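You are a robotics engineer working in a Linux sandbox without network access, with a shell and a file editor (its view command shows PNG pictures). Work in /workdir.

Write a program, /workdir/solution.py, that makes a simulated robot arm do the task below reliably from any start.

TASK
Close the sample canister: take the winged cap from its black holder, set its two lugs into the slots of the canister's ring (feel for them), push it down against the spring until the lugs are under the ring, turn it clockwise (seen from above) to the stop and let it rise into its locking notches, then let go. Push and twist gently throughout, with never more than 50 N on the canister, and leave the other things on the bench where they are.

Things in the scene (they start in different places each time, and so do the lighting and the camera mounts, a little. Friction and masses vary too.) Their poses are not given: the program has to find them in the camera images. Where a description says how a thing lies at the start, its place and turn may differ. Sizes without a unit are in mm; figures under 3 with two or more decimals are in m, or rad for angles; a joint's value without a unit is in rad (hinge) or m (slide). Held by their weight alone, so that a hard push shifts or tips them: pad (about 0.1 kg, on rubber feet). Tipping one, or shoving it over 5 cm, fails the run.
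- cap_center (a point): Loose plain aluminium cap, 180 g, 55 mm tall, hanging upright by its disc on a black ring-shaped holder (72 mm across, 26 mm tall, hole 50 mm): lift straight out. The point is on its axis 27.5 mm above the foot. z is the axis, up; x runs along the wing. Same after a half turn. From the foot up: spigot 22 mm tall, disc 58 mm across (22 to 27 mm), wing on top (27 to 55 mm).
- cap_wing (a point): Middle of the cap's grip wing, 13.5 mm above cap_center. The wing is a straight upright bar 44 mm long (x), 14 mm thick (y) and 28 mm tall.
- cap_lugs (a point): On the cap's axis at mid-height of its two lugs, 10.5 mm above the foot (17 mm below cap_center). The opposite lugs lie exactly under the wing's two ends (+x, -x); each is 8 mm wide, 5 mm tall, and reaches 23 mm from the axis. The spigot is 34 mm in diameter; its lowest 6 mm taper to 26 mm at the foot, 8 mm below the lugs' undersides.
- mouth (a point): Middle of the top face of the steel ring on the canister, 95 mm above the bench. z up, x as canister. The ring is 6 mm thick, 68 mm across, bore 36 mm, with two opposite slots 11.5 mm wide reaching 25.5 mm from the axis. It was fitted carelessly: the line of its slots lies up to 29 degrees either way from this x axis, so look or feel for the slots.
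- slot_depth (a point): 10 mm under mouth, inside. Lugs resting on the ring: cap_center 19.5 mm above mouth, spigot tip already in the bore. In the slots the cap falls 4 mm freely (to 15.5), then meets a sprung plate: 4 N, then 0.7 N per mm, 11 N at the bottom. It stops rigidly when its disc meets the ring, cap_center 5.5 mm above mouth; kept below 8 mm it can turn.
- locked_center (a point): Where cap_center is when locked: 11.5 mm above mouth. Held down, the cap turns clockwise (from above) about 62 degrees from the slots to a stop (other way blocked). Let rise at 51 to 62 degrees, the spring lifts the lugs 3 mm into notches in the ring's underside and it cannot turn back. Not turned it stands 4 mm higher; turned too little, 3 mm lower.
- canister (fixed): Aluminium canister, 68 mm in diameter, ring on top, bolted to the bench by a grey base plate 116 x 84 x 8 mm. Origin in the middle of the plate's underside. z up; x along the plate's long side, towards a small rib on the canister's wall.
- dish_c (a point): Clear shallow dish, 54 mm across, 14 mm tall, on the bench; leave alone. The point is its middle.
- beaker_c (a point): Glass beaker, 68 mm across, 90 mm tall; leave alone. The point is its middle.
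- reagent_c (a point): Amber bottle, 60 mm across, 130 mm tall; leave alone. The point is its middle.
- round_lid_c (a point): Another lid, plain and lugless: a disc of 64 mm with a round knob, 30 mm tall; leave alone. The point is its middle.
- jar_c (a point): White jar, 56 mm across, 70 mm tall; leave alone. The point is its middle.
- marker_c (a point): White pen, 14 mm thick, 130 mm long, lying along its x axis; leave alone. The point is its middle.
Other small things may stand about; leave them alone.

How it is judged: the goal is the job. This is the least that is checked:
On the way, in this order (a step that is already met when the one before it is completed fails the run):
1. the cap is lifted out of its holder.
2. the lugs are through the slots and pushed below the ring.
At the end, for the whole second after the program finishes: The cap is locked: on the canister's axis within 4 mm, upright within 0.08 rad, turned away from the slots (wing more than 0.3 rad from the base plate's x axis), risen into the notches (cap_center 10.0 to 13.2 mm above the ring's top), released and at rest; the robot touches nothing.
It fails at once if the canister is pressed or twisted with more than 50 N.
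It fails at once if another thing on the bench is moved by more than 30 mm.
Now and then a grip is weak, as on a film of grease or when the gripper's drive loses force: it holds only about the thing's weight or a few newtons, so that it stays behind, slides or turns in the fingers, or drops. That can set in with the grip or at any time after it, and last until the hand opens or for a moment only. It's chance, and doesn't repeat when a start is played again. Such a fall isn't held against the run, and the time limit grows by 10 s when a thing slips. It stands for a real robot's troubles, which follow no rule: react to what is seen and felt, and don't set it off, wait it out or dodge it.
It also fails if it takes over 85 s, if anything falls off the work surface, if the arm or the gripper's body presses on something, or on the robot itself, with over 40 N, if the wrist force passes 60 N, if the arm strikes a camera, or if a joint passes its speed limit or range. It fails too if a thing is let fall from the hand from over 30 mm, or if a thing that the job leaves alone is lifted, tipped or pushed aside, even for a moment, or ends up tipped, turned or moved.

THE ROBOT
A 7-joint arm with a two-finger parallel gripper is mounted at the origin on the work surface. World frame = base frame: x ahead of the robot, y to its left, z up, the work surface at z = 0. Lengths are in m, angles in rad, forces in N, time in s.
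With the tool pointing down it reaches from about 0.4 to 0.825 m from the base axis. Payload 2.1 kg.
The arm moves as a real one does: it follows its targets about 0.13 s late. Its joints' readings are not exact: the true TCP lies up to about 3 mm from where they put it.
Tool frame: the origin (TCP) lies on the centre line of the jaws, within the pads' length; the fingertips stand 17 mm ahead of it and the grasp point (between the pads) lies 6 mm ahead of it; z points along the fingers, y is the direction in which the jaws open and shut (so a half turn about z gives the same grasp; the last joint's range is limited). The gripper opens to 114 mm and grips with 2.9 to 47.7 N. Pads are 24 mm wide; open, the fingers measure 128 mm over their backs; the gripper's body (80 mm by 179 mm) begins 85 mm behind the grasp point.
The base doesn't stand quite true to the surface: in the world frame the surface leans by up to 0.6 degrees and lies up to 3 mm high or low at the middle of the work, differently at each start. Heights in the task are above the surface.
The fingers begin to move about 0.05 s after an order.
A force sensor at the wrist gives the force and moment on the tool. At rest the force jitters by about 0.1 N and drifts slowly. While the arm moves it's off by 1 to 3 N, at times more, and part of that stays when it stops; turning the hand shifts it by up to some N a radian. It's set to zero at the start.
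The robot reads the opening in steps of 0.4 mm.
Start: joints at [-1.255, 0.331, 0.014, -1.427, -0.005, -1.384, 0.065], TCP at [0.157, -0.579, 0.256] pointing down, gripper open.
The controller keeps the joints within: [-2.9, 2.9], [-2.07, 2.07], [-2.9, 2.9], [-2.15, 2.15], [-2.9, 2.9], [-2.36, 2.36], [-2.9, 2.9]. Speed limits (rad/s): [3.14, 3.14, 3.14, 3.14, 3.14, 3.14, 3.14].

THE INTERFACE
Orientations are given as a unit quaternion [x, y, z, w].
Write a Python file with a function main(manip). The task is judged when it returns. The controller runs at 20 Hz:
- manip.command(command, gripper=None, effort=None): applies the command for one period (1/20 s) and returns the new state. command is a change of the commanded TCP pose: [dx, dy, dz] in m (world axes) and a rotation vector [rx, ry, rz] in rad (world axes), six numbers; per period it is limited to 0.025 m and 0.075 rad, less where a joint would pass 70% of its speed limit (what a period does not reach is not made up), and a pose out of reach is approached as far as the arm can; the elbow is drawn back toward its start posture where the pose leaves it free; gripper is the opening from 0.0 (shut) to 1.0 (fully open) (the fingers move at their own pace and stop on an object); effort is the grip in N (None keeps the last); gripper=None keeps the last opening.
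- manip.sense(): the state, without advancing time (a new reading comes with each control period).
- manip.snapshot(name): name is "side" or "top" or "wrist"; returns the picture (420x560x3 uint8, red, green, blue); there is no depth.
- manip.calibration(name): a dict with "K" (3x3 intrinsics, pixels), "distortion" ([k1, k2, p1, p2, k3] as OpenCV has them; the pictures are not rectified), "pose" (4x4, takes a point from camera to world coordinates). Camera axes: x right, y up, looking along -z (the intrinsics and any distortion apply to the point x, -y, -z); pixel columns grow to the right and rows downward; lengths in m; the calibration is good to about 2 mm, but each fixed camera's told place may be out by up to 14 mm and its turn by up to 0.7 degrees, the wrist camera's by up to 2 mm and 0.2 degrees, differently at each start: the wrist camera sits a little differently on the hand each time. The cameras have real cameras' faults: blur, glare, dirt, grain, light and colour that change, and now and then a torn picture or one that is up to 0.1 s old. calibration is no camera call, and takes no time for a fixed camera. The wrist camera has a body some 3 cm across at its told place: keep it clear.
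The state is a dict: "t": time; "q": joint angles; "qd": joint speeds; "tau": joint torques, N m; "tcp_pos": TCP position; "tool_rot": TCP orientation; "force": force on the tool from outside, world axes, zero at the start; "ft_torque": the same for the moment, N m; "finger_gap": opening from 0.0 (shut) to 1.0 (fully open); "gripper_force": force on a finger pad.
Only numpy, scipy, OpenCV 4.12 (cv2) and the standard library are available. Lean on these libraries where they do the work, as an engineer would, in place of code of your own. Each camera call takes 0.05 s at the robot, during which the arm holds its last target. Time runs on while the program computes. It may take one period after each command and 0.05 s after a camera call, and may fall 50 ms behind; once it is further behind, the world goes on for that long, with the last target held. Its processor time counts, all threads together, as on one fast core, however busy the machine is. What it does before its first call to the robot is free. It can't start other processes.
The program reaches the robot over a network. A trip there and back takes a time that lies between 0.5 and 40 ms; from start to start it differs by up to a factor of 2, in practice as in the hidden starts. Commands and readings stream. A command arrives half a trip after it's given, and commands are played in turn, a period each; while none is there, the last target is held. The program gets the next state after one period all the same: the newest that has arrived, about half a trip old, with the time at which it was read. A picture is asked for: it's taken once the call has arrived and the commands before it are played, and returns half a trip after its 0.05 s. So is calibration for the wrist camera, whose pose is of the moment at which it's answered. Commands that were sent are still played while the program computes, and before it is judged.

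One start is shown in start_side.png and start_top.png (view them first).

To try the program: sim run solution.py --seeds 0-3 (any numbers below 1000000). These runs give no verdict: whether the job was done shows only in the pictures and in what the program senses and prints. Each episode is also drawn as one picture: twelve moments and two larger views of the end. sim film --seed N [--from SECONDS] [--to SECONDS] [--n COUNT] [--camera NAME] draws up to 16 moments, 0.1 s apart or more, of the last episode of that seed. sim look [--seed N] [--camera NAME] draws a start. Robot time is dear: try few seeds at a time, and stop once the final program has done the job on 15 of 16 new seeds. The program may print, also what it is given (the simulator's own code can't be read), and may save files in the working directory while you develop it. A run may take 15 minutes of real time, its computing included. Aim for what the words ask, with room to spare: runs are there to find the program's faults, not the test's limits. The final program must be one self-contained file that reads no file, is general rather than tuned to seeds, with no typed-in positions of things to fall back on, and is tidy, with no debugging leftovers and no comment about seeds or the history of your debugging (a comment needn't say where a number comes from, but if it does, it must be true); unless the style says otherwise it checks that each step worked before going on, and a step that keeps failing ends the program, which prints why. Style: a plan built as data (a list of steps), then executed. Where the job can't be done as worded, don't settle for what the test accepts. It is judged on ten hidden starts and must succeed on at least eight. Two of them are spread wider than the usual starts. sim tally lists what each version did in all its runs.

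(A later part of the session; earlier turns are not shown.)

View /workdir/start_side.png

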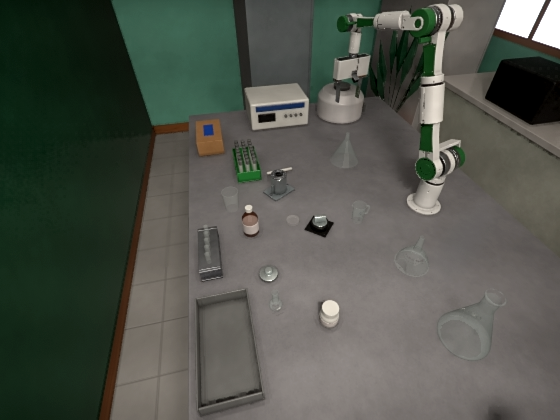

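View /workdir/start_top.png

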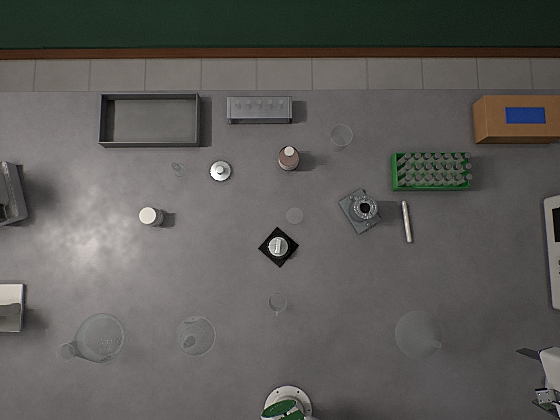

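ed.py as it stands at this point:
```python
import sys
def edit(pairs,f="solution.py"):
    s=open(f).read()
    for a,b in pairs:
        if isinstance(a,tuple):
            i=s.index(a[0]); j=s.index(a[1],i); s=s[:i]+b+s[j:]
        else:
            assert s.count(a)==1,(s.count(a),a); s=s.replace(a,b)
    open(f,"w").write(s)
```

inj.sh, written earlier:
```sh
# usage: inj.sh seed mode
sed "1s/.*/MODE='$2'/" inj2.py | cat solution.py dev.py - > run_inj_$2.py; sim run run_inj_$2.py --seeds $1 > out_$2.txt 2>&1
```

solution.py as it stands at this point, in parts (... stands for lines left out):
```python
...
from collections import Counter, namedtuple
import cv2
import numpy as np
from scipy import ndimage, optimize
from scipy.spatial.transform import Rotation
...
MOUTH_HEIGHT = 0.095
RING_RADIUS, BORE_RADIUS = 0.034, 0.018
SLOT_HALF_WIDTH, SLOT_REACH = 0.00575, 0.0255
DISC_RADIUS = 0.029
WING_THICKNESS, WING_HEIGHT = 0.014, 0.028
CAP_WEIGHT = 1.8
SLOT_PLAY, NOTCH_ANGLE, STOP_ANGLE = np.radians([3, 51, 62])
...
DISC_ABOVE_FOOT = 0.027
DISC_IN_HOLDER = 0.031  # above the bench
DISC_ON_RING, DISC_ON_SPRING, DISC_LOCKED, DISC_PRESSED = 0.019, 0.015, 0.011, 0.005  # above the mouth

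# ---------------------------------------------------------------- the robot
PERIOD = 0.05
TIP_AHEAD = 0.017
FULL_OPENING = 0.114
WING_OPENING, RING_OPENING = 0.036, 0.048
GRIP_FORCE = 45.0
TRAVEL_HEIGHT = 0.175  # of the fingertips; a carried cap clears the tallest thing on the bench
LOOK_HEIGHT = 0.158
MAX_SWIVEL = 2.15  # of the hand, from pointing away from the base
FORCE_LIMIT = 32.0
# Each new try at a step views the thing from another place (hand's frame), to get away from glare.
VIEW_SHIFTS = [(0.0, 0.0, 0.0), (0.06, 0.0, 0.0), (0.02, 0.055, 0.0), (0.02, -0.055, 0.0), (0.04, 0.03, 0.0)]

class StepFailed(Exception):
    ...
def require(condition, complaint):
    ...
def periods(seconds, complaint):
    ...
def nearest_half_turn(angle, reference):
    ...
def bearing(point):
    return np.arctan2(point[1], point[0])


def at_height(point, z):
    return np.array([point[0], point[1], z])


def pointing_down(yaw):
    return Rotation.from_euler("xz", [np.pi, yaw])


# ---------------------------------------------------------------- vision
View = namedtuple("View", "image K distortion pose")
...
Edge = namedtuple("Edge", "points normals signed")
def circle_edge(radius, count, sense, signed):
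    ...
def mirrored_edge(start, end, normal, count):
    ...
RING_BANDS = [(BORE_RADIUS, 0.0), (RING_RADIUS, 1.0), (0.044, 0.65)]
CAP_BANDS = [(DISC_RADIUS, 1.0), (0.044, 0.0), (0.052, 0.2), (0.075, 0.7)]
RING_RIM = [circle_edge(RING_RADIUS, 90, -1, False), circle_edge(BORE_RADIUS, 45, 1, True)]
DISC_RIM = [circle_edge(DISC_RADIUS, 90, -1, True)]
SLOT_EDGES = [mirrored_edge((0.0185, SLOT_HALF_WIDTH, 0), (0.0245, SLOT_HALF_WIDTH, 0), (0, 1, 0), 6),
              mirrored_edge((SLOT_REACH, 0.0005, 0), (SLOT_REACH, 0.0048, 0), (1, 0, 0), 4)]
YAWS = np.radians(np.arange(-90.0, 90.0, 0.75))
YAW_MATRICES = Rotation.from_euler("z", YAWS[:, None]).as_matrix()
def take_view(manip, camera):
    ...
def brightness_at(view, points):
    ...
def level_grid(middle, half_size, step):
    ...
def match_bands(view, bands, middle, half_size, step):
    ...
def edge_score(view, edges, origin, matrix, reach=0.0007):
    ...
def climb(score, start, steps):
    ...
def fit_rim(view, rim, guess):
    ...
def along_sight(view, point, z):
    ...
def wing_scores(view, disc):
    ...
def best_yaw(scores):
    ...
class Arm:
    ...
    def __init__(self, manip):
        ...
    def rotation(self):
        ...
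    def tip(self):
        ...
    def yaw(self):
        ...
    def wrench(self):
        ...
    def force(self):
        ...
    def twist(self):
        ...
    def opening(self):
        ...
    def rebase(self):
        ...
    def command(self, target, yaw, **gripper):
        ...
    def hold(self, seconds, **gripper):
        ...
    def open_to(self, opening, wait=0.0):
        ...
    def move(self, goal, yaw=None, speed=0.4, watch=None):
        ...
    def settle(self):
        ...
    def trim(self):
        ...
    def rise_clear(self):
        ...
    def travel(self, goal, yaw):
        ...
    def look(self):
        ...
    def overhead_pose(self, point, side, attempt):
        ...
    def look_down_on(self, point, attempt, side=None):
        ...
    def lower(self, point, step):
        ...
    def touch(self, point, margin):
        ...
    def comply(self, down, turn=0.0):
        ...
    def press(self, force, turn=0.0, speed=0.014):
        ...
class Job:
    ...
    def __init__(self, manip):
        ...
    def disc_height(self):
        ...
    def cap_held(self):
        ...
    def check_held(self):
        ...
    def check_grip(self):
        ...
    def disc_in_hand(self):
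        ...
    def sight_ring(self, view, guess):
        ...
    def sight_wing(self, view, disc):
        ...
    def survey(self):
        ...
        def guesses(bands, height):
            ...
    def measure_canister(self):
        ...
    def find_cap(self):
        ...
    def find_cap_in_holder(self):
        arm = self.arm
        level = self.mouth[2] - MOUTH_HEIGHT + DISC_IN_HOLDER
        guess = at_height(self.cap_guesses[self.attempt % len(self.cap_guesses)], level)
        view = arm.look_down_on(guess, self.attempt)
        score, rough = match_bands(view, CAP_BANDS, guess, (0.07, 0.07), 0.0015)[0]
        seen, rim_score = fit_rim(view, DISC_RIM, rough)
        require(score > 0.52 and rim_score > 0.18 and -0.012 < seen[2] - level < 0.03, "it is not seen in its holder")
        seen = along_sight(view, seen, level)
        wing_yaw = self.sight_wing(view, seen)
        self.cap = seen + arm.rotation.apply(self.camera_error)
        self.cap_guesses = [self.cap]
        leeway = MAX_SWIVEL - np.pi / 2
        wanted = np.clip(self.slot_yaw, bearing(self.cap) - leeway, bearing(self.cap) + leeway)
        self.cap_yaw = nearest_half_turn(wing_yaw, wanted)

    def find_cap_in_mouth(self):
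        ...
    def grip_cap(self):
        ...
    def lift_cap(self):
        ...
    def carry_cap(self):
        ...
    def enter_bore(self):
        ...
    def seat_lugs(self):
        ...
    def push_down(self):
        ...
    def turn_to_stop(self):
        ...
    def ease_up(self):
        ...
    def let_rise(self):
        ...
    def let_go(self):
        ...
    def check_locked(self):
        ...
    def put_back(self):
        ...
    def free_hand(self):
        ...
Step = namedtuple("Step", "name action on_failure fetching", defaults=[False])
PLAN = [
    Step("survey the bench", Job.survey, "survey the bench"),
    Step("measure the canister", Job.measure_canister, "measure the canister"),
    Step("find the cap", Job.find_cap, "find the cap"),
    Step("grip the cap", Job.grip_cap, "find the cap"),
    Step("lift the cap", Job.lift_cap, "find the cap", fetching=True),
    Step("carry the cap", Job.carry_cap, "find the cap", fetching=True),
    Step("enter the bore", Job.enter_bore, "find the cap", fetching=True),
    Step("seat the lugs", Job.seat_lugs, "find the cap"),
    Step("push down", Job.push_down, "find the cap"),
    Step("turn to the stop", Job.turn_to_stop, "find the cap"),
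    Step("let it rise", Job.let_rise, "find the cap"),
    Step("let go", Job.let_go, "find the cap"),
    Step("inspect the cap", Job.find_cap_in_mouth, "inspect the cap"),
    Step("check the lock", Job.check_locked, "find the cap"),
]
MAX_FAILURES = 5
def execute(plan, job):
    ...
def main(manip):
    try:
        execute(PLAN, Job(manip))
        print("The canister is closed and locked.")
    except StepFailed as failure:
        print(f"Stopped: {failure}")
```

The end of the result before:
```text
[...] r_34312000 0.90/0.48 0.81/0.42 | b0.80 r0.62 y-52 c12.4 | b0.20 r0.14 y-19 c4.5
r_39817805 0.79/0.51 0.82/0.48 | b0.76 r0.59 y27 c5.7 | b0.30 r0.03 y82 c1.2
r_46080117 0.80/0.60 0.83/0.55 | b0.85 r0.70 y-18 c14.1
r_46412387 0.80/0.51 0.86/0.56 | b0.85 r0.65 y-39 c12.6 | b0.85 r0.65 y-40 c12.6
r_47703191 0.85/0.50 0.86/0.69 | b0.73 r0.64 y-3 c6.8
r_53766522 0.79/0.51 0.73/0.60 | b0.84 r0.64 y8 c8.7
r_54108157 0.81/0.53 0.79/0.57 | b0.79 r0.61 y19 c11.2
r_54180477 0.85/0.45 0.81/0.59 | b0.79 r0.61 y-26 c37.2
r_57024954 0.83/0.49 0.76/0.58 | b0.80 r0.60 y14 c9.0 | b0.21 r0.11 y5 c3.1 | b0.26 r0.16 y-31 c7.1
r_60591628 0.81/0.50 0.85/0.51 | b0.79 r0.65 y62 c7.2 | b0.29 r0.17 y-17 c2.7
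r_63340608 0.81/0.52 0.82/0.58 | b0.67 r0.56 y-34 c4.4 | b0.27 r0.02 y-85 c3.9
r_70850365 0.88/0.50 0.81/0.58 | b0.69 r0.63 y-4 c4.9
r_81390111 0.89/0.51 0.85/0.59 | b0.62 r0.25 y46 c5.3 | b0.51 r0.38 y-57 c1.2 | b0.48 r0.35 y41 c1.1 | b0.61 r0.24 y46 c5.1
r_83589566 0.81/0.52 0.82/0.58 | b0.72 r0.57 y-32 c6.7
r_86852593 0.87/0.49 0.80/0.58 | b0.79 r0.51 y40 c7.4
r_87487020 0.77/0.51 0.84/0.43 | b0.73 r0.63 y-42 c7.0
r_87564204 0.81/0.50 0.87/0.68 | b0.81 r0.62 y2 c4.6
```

```bash
cd /workdir; sed -i 's/score > 0.52 and rim_score > 0.18/score > 0.45 and rim_score > 0.12/' solution.py
cat >> inj2.py <<'E'
if MODE=="views":
    VIEW_SHIFTS[:]=VIEW_SHIFTS[2:]+VIEW_SHIFTS[:2]
if MODE=="views1":
    VIEW_SHIFTS[:]=VIEW_SHIFTS[1:]
E
sh inj.sh 45 droprise; sh inj.sh 48 views; sh inj.sh 49 views1; cat out_droprise.txt out_views.txt out_views1.txt; cat solution.py | sed -n '195,640p'
```

```text
seed 45: ran (45.81 s, 0.14 s of it while the program computed)
  peaks (forces smoothed over 0.04 s; joint_speed as a share of its limit): {'wrist_N': 12.87, 'joint_speed': 0.49}
  printed:
    MODE droprise
        0.0 survey           F<0 Mz<0.00 g99 b0.89 b0.85
       12.2 measure_canister F<6 Mz<0.05 g0 rel [-0.5 -0.2  0. ] turn -90.6 mouth [503.1  78.7  96.2] cam [0.5 0.3 0. ] b0.81 r0.32/z96 b0.89 r0.33/z97 r0.25/z96 y23.2/2.2
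       14.7 find_cap         F<5 Mz<0.02 g0 b0.61 r0.23/z36 y45.8/5.0
       20.3 grip_cap         F<3 Mz<0.04 g45 cap [ 575.4 -145.9   32.4]
       21.7 lift_cap         F<2 Mz<0.01 g0 r0.40/z37 x-0.3 r0.41/z62 x-0.3
    21.7 s: 'lift the cap' failed: the grip is weak
       24.6 find_cap         F<3 Mz<0.02 g0 b0.65 r0.25/z35 y39.0/6.4
       29.7 grip_cap         F<4 Mz<0.02 g46 cap [ 576.  -144.5   32.3]
       31.5 lift_cap         F<3 Mz<0.02 g46 r0.39/z37 x-0.7 r0.40/z61 x-0.7
       34.0 carry_cap        F<3 Mz<0.01 g46 rel [ 0.8  0.2 47.5] turn -0.0
       35.2 enter_bore       F<1 Mz<0.02 g46 rel [-0.3 -0.1 23. ] turn -0.0
       35.7 seat_lugs        F<1 Mz<0.02 g46 rel [-0.3 -0.1 16.2] turn 0.0
       36.7 push_down        F<14 Mz<0.02 g46 rel [-0.3 -0.1  5. ] turn -0.0
       40.6 turn_to_stop     F<15 Mz<0.25 g46 rel [ 0.4 -0.6  5.2] turn 63.2
       41.6 let_rise         F<10 Mz<0.05 g45 rel [ 0.4 -0.6 11.1] turn 61.6
       42.6 let_go           F<8 Mz<0.03 g0 rel [ 0.3 -0.1 48.3] turn 61.7
       44.3 find_cap_in_mouth F<4 Mz<0.07 g0 b0.28 y-38.2/7.2
    The canister is closed and locked.
      log data/r_50168519.pkl
seed 45 drawn, picture: /workdir/pics/film_35_45.png
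1 run
seed 48: ran (38.77 s, 0.14 s of it while the program computed)
  peaks (forces smoothed over 0.04 s; joint_speed as a share of its limit): {'wrist_N': 12.84, 'joint_speed': 0.46}
  printed:
    MODE views
        0.0 survey           F<0 Mz<0.00 g99 b0.78 b0.85
       12.4 measure_canister F<6 Mz<0.02 g1 rel [-0.4 -0.2  0. ] turn -124.4 mouth [597.6 296.6  89.6] cam [-2.5  1.4  0. ] b0.68 r0.45/z89 b0.83 r0.32/z91 r0.33/z91 y6.8/3.4
       15.4 find_cap         F<5 Mz<0.02 g0 b0.79 r0.61/z35 y-15.8/7.8
       20.9 grip_cap         F<7 Mz<0.02 g46 cap [ 438.4 -152.3   29. ]
       22.8 lift_cap         F<2 Mz<0.01 g46 r0.54/z34 x4.8 r0.47/z57 x5.3
       25.9 carry_cap        F<5 Mz<0.01 g46 rel [ 0.7  0.3 47.8] turn 0.0
       27.1 enter_bore       F<1 Mz<0.01 g46 rel [-0.4 -0.2 22.3] turn 0.0
       27.9 seat_lugs        F<11 Mz<0.03 g46 rel [-1.5 -0.8 16.4] turn 0.0
       29.2 push_down        F<13 Mz<0.02 g46 rel [-1.7 -1.   5.2] turn 0.0
       33.8 turn_to_stop     F<15 Mz<0.27 g46 rel [-1.1  0.6  5.7] turn 67.0
       34.9 let_rise         F<11 Mz<0.05 g45 rel [-1.3  0.5 11.1] turn 65.0
       35.8 let_go           F<6 Mz<0.06 g0 rel [-5.4 -3.4 45.2] turn 65.5
       37.2 find_cap_in_mouth F<5 Mz<0.01 g0 b0.45 y-54.8/2.5
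    The canister is closed and locked.
      log data/r_22455550.pkl
seed 48 drawn, picture: /workdir/pics/film_36_48.png
1 run
seed 49: ran (37.81 s, 0.16 s of it while the program computed)
  peaks (forces smoothed over 0.04 s; joint_speed as a share of its limit): {'wrist_N': 12.51, 'joint_speed': 0.43}
  printed:
    MODE views1
        0.0 survey           F<0 Mz<0.00 g99 b0.81 b0.85
       12.1 measure_canister F<4 Mz<0.04 g0 rel [-0.6 -0.3  0. ] turn -103.4 mouth [574.  202.7  96.5] cam [-1.7 -0.2  0. ] b0.76 r0.27/z99 b0.73 r0.29/z99 r0.23/z99 y21.0/1.8
       15.2 find_cap         F<4 Mz<0.04 g0 b0.83 r0.57/z36 y-19.5/4.7
       21.7 grip_cap         F<8 Mz<0.05 g48 cap [ 559.9 -340.5   28.7]
       23.5 lift_cap         F<2 Mz<0.02 g48 r0.48/z33 x0.1 r0.45/z58 x1.5
       26.6 carry_cap        F<4 Mz<0.03 g48 rel [ 1.2  0.5 48.1] turn 0.0
       27.9 enter_bore       F<1 Mz<0.01 g48 rel [-0.3 -0.2 22.3] turn 0.0
       28.4 seat_lugs        F<1 Mz<0.01 g48 rel [-0.3 -0.1 16.4] turn 0.0
       29.4 push_down        F<13 Mz<0.02 g48 rel [-0.3 -0.1  5. ] turn -0.0
       32.6 turn_to_stop     F<15 Mz<0.21 g48 rel [-1.6 -1.3  5.2] turn 60.0
       33.7 let_rise         F<10 Mz<0.04 g48 rel [-1.4 -1.4 10.9] turn 58.4
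       34.6 let_go           F<3 Mz<0.02 g0 rel [-1.  -0.2 48.3] turn 58.4
       36.3 find_cap_in_mouth F<3 Mz<0.03 g0 b0.33 y-37.5/2.2
    The canister is closed and locked.
      log data/r_88846853.pkl
seed 49 drawn, picture: /workdir/pics/film_37_49.png
1 run
    others = scores[np.abs(nearest_half_turn(YAWS, yaw) - yaw) > 0.3]
    return yaw, scores.max() / max(others.max(), 1e-6)


# ---------------------------------------------------------------- the arm
class Arm:
    """Moves the hand, which points down. Places are those of the point between the fingertips."""

    def __init__(self, manip):
        self.manip = manip
        self.state = manip.sense()
        self.wrench_zero = np.zeros(6)
        self.rebase()
        self.target_yaw = bearing(self.rotation.apply([1, 0, 0]))
        camera = np.asarray(manip.calibration("wrist")["pose"])[:3, 3]
        self.camera_in_hand = self.rotation.inv().apply(camera - self.tip)

    @property
    def rotation(self):
        return Rotation.from_quat(self.state["tool_rot"])

    @property
    def tip(self):
        return self.state["tcp_pos"] + self.rotation.apply([0, 0, TIP_AHEAD])

    @property
    def yaw(self):
        return nearest_half_turn(bearing(self.rotation.apply([1, 0, 0])), self.target_yaw)

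    @property
    def wrench(self):
        return np.r_[self.state["force"], self.state["ft_torque"]] - self.wrench_zero

    @property
    def force(self):
        return self.wrench[:3]

    @property
    def twist(self):
        return self.wrench[5]

    @property
    def opening(self):
        return self.state["finger_gap"] * FULL_OPENING

    def rebase(self):
        """At rest, count the target as being where the hand is, so the next command makes up the difference."""
        self.target, self.target_rotation = self.tip, self.rotation

    def command(self, target, yaw, **gripper):
        rotation = pointing_down(yaw)
        shift = (target - rotation.apply([0, 0, TIP_AHEAD])
                 - self.target + self.target_rotation.apply([0, 0, TIP_AHEAD]))
        turn = (rotation * self.target_rotation.inv()).as_rotvec()
        self.state = self.manip.command(np.r_[shift, turn], **gripper)
        self.target, self.target_yaw, self.target_rotation = np.array(target), yaw, rotation

    def hold(self, seconds, **gripper):
        for _ in range(round(seconds / PERIOD)):
            self.command(self.target, self.target_yaw, **gripper)

    def open_to(self, opening, wait=0.0):
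        self.hold(PERIOD + wait, gripper=opening / FULL_OPENING)

    def move(self, goal, yaw=None, speed=0.4, watch=None):
        """A smooth straight move through free space. It backs off and fails if it meets something."""
        start, start_yaw = self.target, self.target_yaw
        yaw = start_yaw if yaw is None else yaw
        distance, angle = np.linalg.norm(goal - start), abs(yaw - start_yaw)
        cruise = max(distance / speed, angle / 1.35, 0.1)
        ramp = max(distance / cruise / 1.2, angle / cruise / 5.0, 0.15)
        rates = np.convolve(np.ones(int(cruise / PERIOD) + 1), np.ones(int(ramp / PERIOD) + 1))
        limit = np.linalg.norm(self.force) + 14.0
        for share in np.cumsum(rates) / rates.sum():
            self.command(start + share * (goal - start), start_yaw + share * (yaw - start_yaw))
            if np.linalg.norm(self.force) > limit:
                self.command(self.tip + 0.004 * self.force / np.linalg.norm(self.force), self.target_yaw)
                raise StepFailed("the hand met something on its way")
            if watch:
                watch()

    def settle(self):
        """Wait until the arm is at rest."""
        self.hold(0.25)
        for _ in range(6):
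            before = self.tip
            self.hold(0.1)
            if np.linalg.norm(self.tip - before) < 0.0002:
                break

    def trim(self):
        """Come to rest, make up what the arm falls short of its target by, and zero the force sensor."""
        goal = self.target
        self.settle()
        self.rebase()
        self.command(goal, self.target_yaw)
        self.hold(0.2)
        readings = []
        for _ in range(3):
            self.hold(PERIOD)
            readings.append(self.wrench)
        self.wrench_zero = self.wrench_zero + np.mean(readings, axis=0)

    def rise_clear(self):
        if self.target[2] < LOOK_HEIGHT - 0.005:
            self.move(at_height(self.target, LOOK_HEIGHT), speed=0.2)

    def travel(self, goal, yaw):
        """Go to `goal` from above, crossing the bench no lower than LOOK_HEIGHT."""
        self.rise_clear()
        self.move(at_height(goal, max(goal[2], LOOK_HEIGHT)), yaw)
        if goal[2] < LOOK_HEIGHT:
            self.move(goal, speed=0.25)

    def look(self):
        self.settle()
        self.rebase()
        return take_view(self.manip, "wrist")

    def overhead_pose(self, point, side, attempt):
        """The place and yaw that put the camera above `point`, with the hand to one side (+-1) of it."""
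        yaw = bearing(point) + bearing(self.camera_in_hand) + side * np.pi / 2
        offset = np.subtract(VIEW_SHIFTS[attempt % len(VIEW_SHIFTS)], self.camera_in_hand)
        return at_height(point + pointing_down(yaw).apply(offset), LOOK_HEIGHT), yaw

    def look_down_on(self, point, attempt, side=None):
        """A view from above `point`, in which an error of height hardly matters."""
        side = side or np.copysign(1, self.target_yaw - bearing(point))
        self.rise_clear()
        self.open_to(FULL_OPENING)
        self.travel(*self.overhead_pose(point, side, attempt))
        return self.look()

    def lower(self, point, step):
        """One period of going down by `step` while steering to above `point`."""
        self.command(self.target + at_height(0.1 * (point - self.tip), -step), self.target_yaw)

    def touch(self, point, margin):
        """Rest the fingertips on a surface within `margin` of `point` in height, and return its height."""
        self.move(point + [0, 0, margin], speed=0.07)
        self.trim()
        while self.force[2] < 2.5:
            require(self.target[2] > point[2] - margin - 0.004, "the fingertips found nothing to touch")
            self.lower(point, 0.0006)
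        self.command(self.target + [0, 0, 0.004], self.target_yaw)  # the target had run ahead of the hand
        return self.tip[2]

    def comply(self, down, turn=0.0):
        """One period in contact: go `down` and `turn` by these amounts while giving way to sideways force."""
        sideways = np.clip(self.force[:2], -8, 8)
        give = 4e-5 * (sideways - np.clip(sideways, -0.7, 0.7))
        self.command(self.target + at_height(give, -down), self.target_yaw + turn)

    def press(self, force, turn=0.0, speed=0.014):
        """One period of pressing down with `force`."""
        self.comply(np.clip(5e-5 * (force - self.force[2]), -speed * PERIOD, speed * PERIOD), turn)
        require(np.linalg.norm(self.force) < FORCE_LIMIT, "the force grew too large")


# ---------------------------------------------------------------- the steps
class Job:
    """What is known so far, and the steps. A step raises StepFailed if it did not work."""

    def __init__(self, manip):
        self.manip = manip
        self.arm = Arm(manip)
        self.ring_guesses, self.cap_guesses = [], []
        self.camera_error = np.zeros(3)  # of the wrist camera's told place, in the hand's frame
        self.mouth = self.slot_yaw = None
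        self.cap = self.cap_yaw = None  # where the cap's disc last rested
        self.cap_in_mouth = False
        self.gripping = False
        self.cap_dropped = False
        self.turned = None  # how far the cap in the mouth was last seen turned from the slots
        self.attempt = 0  # how often the current step has failed

    # -- helpers

    @property
    def disc_height(self):
        return self.arm.tip[2] - self.mouth[2]

    @property
    def cap_held(self):
        return self.arm.opening > WING_THICKNESS - 0.004

    def check_held(self):
        require(self.cap_held, "the cap is not between the fingers")

    def check_grip(self):
        self.check_held()
        require(self.arm.opening < WING_THICKNESS + 0.002, "the wing is askew between the fingers")
        require(self.arm.state["gripper_force"] > 0.5 * GRIP_FORCE, "the grip is weak")

    def disc_in_hand(self):
        """How far towards the camera the held disc appears (sliding down moves it that way); nan if unclear."""
        arm = self.arm
        view = take_view(self.manip, "wrist")
        seen, score = fit_rim(view, DISC_RIM, arm.tip)
        return arm.rotation.inv().apply(along_sight(view, seen, arm.tip[2]) - arm.tip)[0] if score > 0.3 else np.nan

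    def sight_ring(self, view, guess):
        score, rough = match_bands(view, RING_BANDS, guess, (0.09, 0.09), 0.0015)[0]
        middle, rim_score = fit_rim(view, RING_RIM, rough)
        require(score > 0.5 and rim_score > 0.12 and abs(middle[2] - MOUTH_HEIGHT) < 0.015,
                "the canister's ring is not where it seemed to be")
        return middle

    def sight_wing(self, view, disc):
        yaw, clarity = best_yaw(wing_scores(view, disc))
        require(clarity > 2.0, "the cap's wing does not show clearly")
        return yaw

    # -- finding things

    def survey(self):
        view = take_view(self.manip, "top")

        def guesses(bands, height):
            peaks = [(score, point) for score, point in match_bands(view, bands, (0.58, 0, height), (0.34, 0.58), 0.002)
                     if score > 0.4 and 0.35 < np.hypot(*point[:2]) < 0.83]
            return [point for score, point in peaks[:3] if score > peaks[0][0] - 0.12]

        self.ring_guesses, self.cap_guesses = guesses(RING_BANDS, MOUTH_HEIGHT), guesses(CAP_BANDS, DISC_IN_HOLDER)
        require(self.ring_guesses and self.cap_guesses, "the top camera does not show both canister and cap")

    def measure_canister(self):
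        """Two views a half turn apart give the mouth and the camera's error, a third helps with the slots."""
        arm = self.arm
        guess = self.ring_guesses[self.attempt % len(self.ring_guesses)]
        place, yaw = arm.overhead_pose(guess, -1, self.attempt)
        arm.travel(at_height(place, max(arm.target[2] - 0.03, LOOK_HEIGHT)), yaw)
        views, middles = [], []
        for side in (-1, 1):
            views.append(arm.look_down_on(guess, self.attempt, side))
            guess = self.sight_ring(views[-1], guess)
            middles.append(guess)
        mouth = np.mean(middles, axis=0)
        error = at_height(mouth - middles[1], 0.0)
        require(np.linalg.norm(error) < 0.006, "two views of the ring disagree")
        arm.move(mouth + [0, 0, 0.04])
        views.append(arm.look())
        middles.append(fit_rim(views[-1], RING_RIM, mouth - error)[0])
        slot_yaw, clarity = best_yaw(sum(edge_score(view, SLOT_EDGES, middle, YAW_MATRICES)
                                         for view, middle in zip(views, middles)))
        require(clarity > 1.2, "the slots do not show clearly")
        arm.open_to(RING_OPENING, wait=0.2)
        self.mouth = at_height(mouth, arm.touch(mouth, margin=0.008))
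        self.camera_error = arm.rotation.inv().apply(error)
        self.slot_yaw = nearest_half_turn(slot_yaw, bearing(mouth) + STOP_ANGLE / 2)

    def find_cap(self):
        """Look where the cap should be. A dropped one may have landed in the holder or in the mouth."""
        find = self.find_cap_in_mouth if self.cap_in_mouth else self.find_cap_in_holder
        try:
            find()
        except StepFailed as failure:
            if not self.cap_dropped:
                raise
            self.cap_in_mouth = not self.cap_in_mouth
            raise StepFailed(f"the cap fell from the hand, and {failure}")
        self.cap_dropped = False

    def find_cap_in_holder(self):
        arm = self.arm
        level = self.mouth[2] - MOUTH_HEIGHT + DISC_IN_HOLDER
        guess = at_height(self.cap_guesses[self.attempt % len(self.cap_guesses)], level)
        view = arm.look_down_on(guess, self.attempt)
        score, rough = match_bands(view, CAP_BANDS, guess, (0.07, 0.07), 0.0015)[0]
        seen, rim_score = fit_rim(view, DISC_RIM, rough)
        require(score > 0.45 and rim_score > 0.12 and -0.012 < seen[2] - level < 0.03, "it is not seen in its holder")
        seen = along_sight(view, seen, level)
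        wing_yaw = self.sight_wing(view, seen)
        self.cap = seen + arm.rotation.apply(self.camera_error)
        self.cap_guesses = [self.cap]
        leeway = MAX_SWIVEL - np.pi / 2
        wanted = np.clip(self.slot_yaw, bearing(self.cap) - leeway, bearing(self.cap) + leeway)
        self.cap_yaw = nearest_half_turn(wing_yaw, wanted)

    def find_cap_in_mouth(self):
        arm = self.arm
        disc = self.mouth + [0, 0, DISC_LOCKED]
        view = arm.look_down_on(disc, self.attempt)
        bare, place = match_bands(view, RING_BANDS, self.mouth, (0.05, 0.05), 0.0015)[0]
        require(bare < 0.65 or np.linalg.norm(place - self.mouth) > 0.008, "it is not seen in the canister's mouth")
        wing_yaw = self.sight_wing(view, disc - arm.rotation.apply(self.camera_error))
        self.turned = nearest_half_turn(self.slot_yaw - wing_yaw, STOP_ANGLE / 2)
        # The closing jaws must not wedge the lugs against the slots' sides or the stop.
        turned = 0.0 if abs(self.turned) < 2 * SLOT_PLAY else self.turned
        turned = STOP_ANGLE - SLOT_PLAY if abs(turned - STOP_ANGLE) < 2 * SLOT_PLAY else turned
        self.cap, self.cap_yaw = disc, self.slot_yaw - turned

    # -- taking the cap

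    def grip_cap(self):
        """Close on the wing with the fingertips on the disc, which then bears the push."""
        arm = self.arm
        arm.open_to(WING_OPENING)
        arm.travel(self.cap + [0, 0, WING_HEIGHT + 0.018], self.cap_yaw)
        self.cap = at_height(self.cap, arm.touch(self.cap + [0, 0, 0.004], margin=0.012))
        require(not self.cap_in_mouth or self.disc_height > DISC_PRESSED - 0.001, "there is no cap in the mouth")
        self.gripping = True
        arm.hold(0.55, gripper=0.0, effort=GRIP_FORCE)
        arm.wrench_zero[2] -= CAP_WEIGHT
        self.check_grip()

    def lift_cap(self):
        """Lift it just clear, see that it came along, and go on straight up."""
        arm = self.arm
        gripped_at = self.disc_in_hand()
        arm.move(at_height(arm.target, self.cap[2] + DISC_ABOVE_FOOT), speed=0.06, watch=self.check_grip)
        arm.hold(0.25)
        slid = abs(self.disc_in_hand() - gripped_at) > 0.003
        self.check_grip()
        require(not slid, "the cap slid in the fingers")
        arm.move(at_height(arm.target, TRAVEL_HEIGHT), speed=0.25, watch=self.check_grip)

    def carry_cap(self):
        """Once under way the mouth is the place to set the cap down, even if the grip weakens."""
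        arm = self.arm
        arm.move(at_height(self.mouth, TRAVEL_HEIGHT), self.slot_yaw, watch=self.check_held)
        arm.move(self.mouth + [0, 0, DISC_ABOVE_FOOT + 0.02], speed=0.12, watch=self.check_held)
        arm.trim()
        self.check_held()

    # -- closing the canister

    def enter_bore(self):
        """Lower the spigot into the bore, until the lugs are at the ring or something bears the cap."""
        arm = self.arm
        self.cap_in_mouth = True
        for _ in periods(5.0, "the cap does not go down"):
            self.check_held()
            if arm.force[2] > 4.0 or self.disc_height < DISC_ON_RING + 0.004:
                return
            if self.disc_height > DISC_ABOVE_FOOT - 0.002 and np.linalg.norm(arm.force) < 2.0:
                arm.lower(self.mouth, 0.0012)
            else:
                arm.comply(0.0008)

    def seat_lugs(self):
        """Press lightly; while the ring bears the lugs, turn to and fro ever wider until they sink into the slots."""
        arm = self.arm
        if self.disc_height < (DISC_LOCKED + DISC_ON_SPRING) / 2:
            return  # already under the ring
        sweep = list(self.slot_yaw + np.radians([0, 10, -10, 30, -30]))
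        for _ in periods(16.0, "the lugs do not find the slots"):
            self.check_grip()
            if self.disc_height < DISC_ON_SPRING + 0.0015:
                break
            if arm.force[2] < 4.5:
                arm.comply(0.0005)
                continue
            require(self.disc_height < DISC_ON_RING + 0.004, "the cap is borne higher than the ring would bear it")
            require(abs(arm.twist) < 0.2, "the cap is stuck above the slots")
            if abs(sweep[0] - arm.target_yaw) < 0.001:
                sweep.pop(0)
                require(sweep, "the lugs do not find the slots")
            arm.press(7.0, turn=np.clip(sweep[0] - arm.target_yaw, -0.01, 0.01))
        if abs(arm.yaw - self.slot_yaw) > SLOT_PLAY:
            self.slot_yaw = arm.yaw

    def push_down(self):
        arm = self.arm
        for _ in periods(5.0, "the cap does not go down against the spring"):
            self.check_grip()
            arm.press(21.0)
            if arm.force[2] > 15.0 or self.disc_height < DISC_PRESSED + 0.0003 and arm.force[2] > 12.0:
                break
        require(abs(self.disc_height - DISC_PRESSED) < 0.002, "the cap stopped before the lugs were under the ring")

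    def turn_to_stop(self):
        """Turn clockwise with the disc just off the ring, slowly near the end, until the stop is felt."""
        arm = self.arm
        bottom = self.disc_height
        for _ in periods(10.0, "the cap does not turn"):
            self.check_grip()
            asked = self.slot_yaw - arm.target_yaw
            if arm.twist > (0.2 if asked > NOTCH_ANGLE else 0.3):
                break
            require(asked < STOP_ANGLE + 0.2, "the cap turned past where the stop should be")
            rate = np.interp(asked, [0.0, 0.1, NOTCH_ANGLE - 0.1, NOTCH_ANGLE + 0.05], [0.012, 0.03, 0.03, 0.005])
            arm.press(np.interp(self.disc_height - bottom, [0.0, 0.0024], [9.5, 15.5]), turn=-rate)
        turned = self.slot_yaw - arm.yaw
        arm.comply(0.0, turn=arm.yaw + 0.025 - arm.target_yaw)
        require(turned > NOTCH_ANGLE + 0.05, "the cap stuck before the stop")

    def ease_up(self):
        """Follow the spring up until it no longer pushes the cap against the hand."""
        arm = self.arm
        ceiling = arm.tip[2] + DISC_ON_SPRING - DISC_PRESSED + 0.001
        for _ in periods(5.0, "the cap does not rise"):
            if arm.force[2] < CAP_WEIGHT or arm.tip[2] > ceiling:
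                break
            arm.comply(-0.0005 if arm.force[2] > 8.0 else -0.00035)
        arm.comply(0.001)

    def let_rise(self):
        self.ease_up()
        require(abs(self.disc_height - DISC_LOCKED) < 0.0016, "the cap did not stop rising at the notches' height")

    def let_go(self):
        arm = self.arm
        self.gripping = False
        arm.open_to(WING_OPENING, wait=0.35)
        arm.move(arm.target + [0, 0, WING_HEIGHT + 0.012], speed=0.1)

    def check_locked(self):
        require(NOTCH_ANGLE - SLOT_PLAY < self.turned < STOP_ANGLE + 3 * SLOT_PLAY,
                "the released cap is not turned to the notches")

    # -- after a failure

    def put_back(self):
        """Lower the cap into its holder until the holder bears it."""
        arm = self.arm
        slid_clear = self.cap[2] + DISC_ABOVE_FOOT + WING_HEIGHT
        if arm.target[2] > slid_clear:
            arm.move(at_height(self.cap, arm.target[2]), self.cap_yaw)
            arm.move(at_height(self.cap, slid_clear), speed=0.15)
        while self.cap_held and arm.force[2] < 5.0 and arm.target[2] > self.cap[2] - 0.002:
            arm.lower(self.cap, 0.0015)
        arm.hold(0.1)

    def free_hand(self):
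        """Leave the cap resting, with the spring eased, and get the hand clear above it."""
        arm = self.arm
        if self.gripping and self.cap_held:
            if self.cap_in_mouth:
                arm.comply(0.0, turn=np.clip(arm.yaw - arm.target_yaw, -0.07, 0.07))
                self.ease_up()
            else:
                self.put_back()
        if self.gripping and self.cap_held:
            self.let_go()
        elif self.gripping:
            self.gripping, self.cap_dropped = False, True
            self.cap_in_mouth = np.linalg.norm((arm.tip - self.mouth)[:2]) < 0.1
        arm.rise_clear()


# ---------------------------------------------------------------- the plan
# `fetching` steps are skipped when the cap has been gripped again in the canister's mouth.
Step = namedtuple("Step", "name action on_failure fetching", defaults=[False])
PLAN = [
    Step("survey the bench", Job.survey, "survey the bench"),
```

```bash
cd /workdir; cat > p6.py <<'E'
from ed import edit
edit([
('"""A smooth straight move through free space. It backs off and fails if it meets something."""','"""A smooth move through free space. It backs off and fails if it meets something."""'),
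("self.command(start + share * (goal - start), start_yaw","self.command(around_base(start, goal, share), start_yaw"),
("def pointing_down(",'''def around_base(start, goal, share):
    """A point on the way from `start` to `goal` that swings round the base, and so stays within reach."""
    first, last = (np.array([np.hypot(p[0], p[1]), bearing(p), p[2]]) for p in (start, goal))
    radius, angle, z = first + share * (last - first)
    return np.array([radius * np.cos(angle), radius * np.sin(angle), z])


def pointing_down('''),
("a carried cap clears the tallest thing on the bench","a carried cap clears the 130 mm bottle"),
("""        self.attempt = 0 ""","""        self.risen = None  # how far the spring lifted it after the turn
        self.attempt = 0 """),
("""        self.ease_up()
        require(abs(self.disc_height - DISC_LOCKED)""","""        self.ease_up()
        self.risen = self.disc_height - DISC_PRESSED
        require(abs(self.disc_height - DISC_LOCKED)"""),
("""    try:
        execute(PLAN, Job(manip))
        print("The canister is closed and locked.")
""","""    job = Job(manip)
    try:
        execute(PLAN, job)
        print(f"Locked: the cap is turned {np.degrees(job.turned):.0f} degrees and rose {1000 * job.risen:.1f} mm.")
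"""),
("    def press(self, force, turn=0.0, speed=0.014):","    def press(self, force, turn=0.0):"),
("-speed * PERIOD, speed * PERIOD), turn)","-0.0007, 0.0007), turn)"),
("if arm.force[2] > 15.0 or self.disc_height < DISC_PRESSED + 0.0003 and arm.force[2] > 12.0:","if arm.force[2] > (12.0 if self.disc_height < DISC_PRESSED + 0.0003 else 15.0):"),
])
E
python3 p6.py; awk 'length>120' solution.py; sim run solution.py --seeds 1000-1007
```

```text
seed 1000: ran (38.08 s, 0.12 s of it while the program computed)
  peaks (forces smoothed over 0.04 s; joint_speed as a share of its limit): {'wrist_N': 13.0, 'joint_speed': 0.58}
  printed:
    Locked: the cap is turned 62 degrees and rose 6.0 mm.
seed 1001: ran (47.58 s, 0.11 s of it while the program computed)
  peaks (forces smoothed over 0.04 s; joint_speed as a share of its limit): {'wrist_N': 14.51, 'joint_speed': 0.48}
  printed:
    21.5 s: 'grip the cap' failed: the grip is weak
    Locked: the cap is turned 62 degrees and rose 6.1 mm.
seed 1002: ran (38.53 s, 0.11 s of it while the program computed)
  peaks (forces smoothed over 0.04 s; joint_speed as a share of its limit): {'wrist_N': 13.45, 'joint_speed': 0.53}
  printed:
    Locked: the cap is turned 62 degrees and rose 6.1 mm.
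seed 1003: ran (36.7 s, 0.12 s of it while the program computed)
  peaks (forces smoothed over 0.04 s; joint_speed as a share of its limit): {'wrist_N': 14.0, 'joint_speed': 0.48}
  printed:
    Locked: the cap is turned 62 degrees and rose 6.1 mm.
seed 1004: ran (37.9 s, 0.07 s of it while the program computed)
  peaks (forces smoothed over 0.04 s; joint_speed as a share of its limit): {'wrist_N': 15.45, 'joint_speed': 0.47}
  printed:
    Locked: the cap is turned 63 degrees and rose 6.1 mm.
seed 1005: ran (37.96 s, 0.1 s of it while the program computed)
  peaks (forces smoothed over 0.04 s; joint_speed as a share of its limit): {'wrist_N': 13.05, 'joint_speed': 0.49}
  printed:
    Locked: the cap is turned 61 degrees and rose 5.9 mm.
seed 1006: ran (37.68 s, 0.1 s of it while the program computed)
  peaks (forces smoothed over 0.04 s; joint_speed as a share of its limit): {'wrist_N': 13.72, 'joint_speed': 0.45}
  printed:
    Locked: the cap is turned 62 degrees and rose 6.2 mm.
seed 1007: ran (37.61 s, 0.09 s of it while the program computed)
  peaks (forces smoothed over 0.04 s; joint_speed as a share of its limit): {'wrist_N': 14.98, 'joint_speed': 0.48}
  printed:
    Locked: the cap is turned 63 degrees and rose 6.0 mm.
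seed 1000 drawn, picture: /workdir/pics/film_45_1000.png
seed 1001 drawn, picture: /workdir/pics/film_45_1001.png
seed 1002 drawn, picture: /workdir/pics/film_45_1002.png
seed 1003 drawn, picture: /workdir/pics/film_45_1003.png
seed 1004 drawn, picture: /workdir/pics/film_45_1004.png
seed 1005 drawn, picture: /workdir/pics/film_45_1005.png
seed 1006 drawn, picture: /workdir/pics/film_45_1006.png
seed 1007 drawn, picture: /workdir/pics/film_45_1007.png
8 run
```

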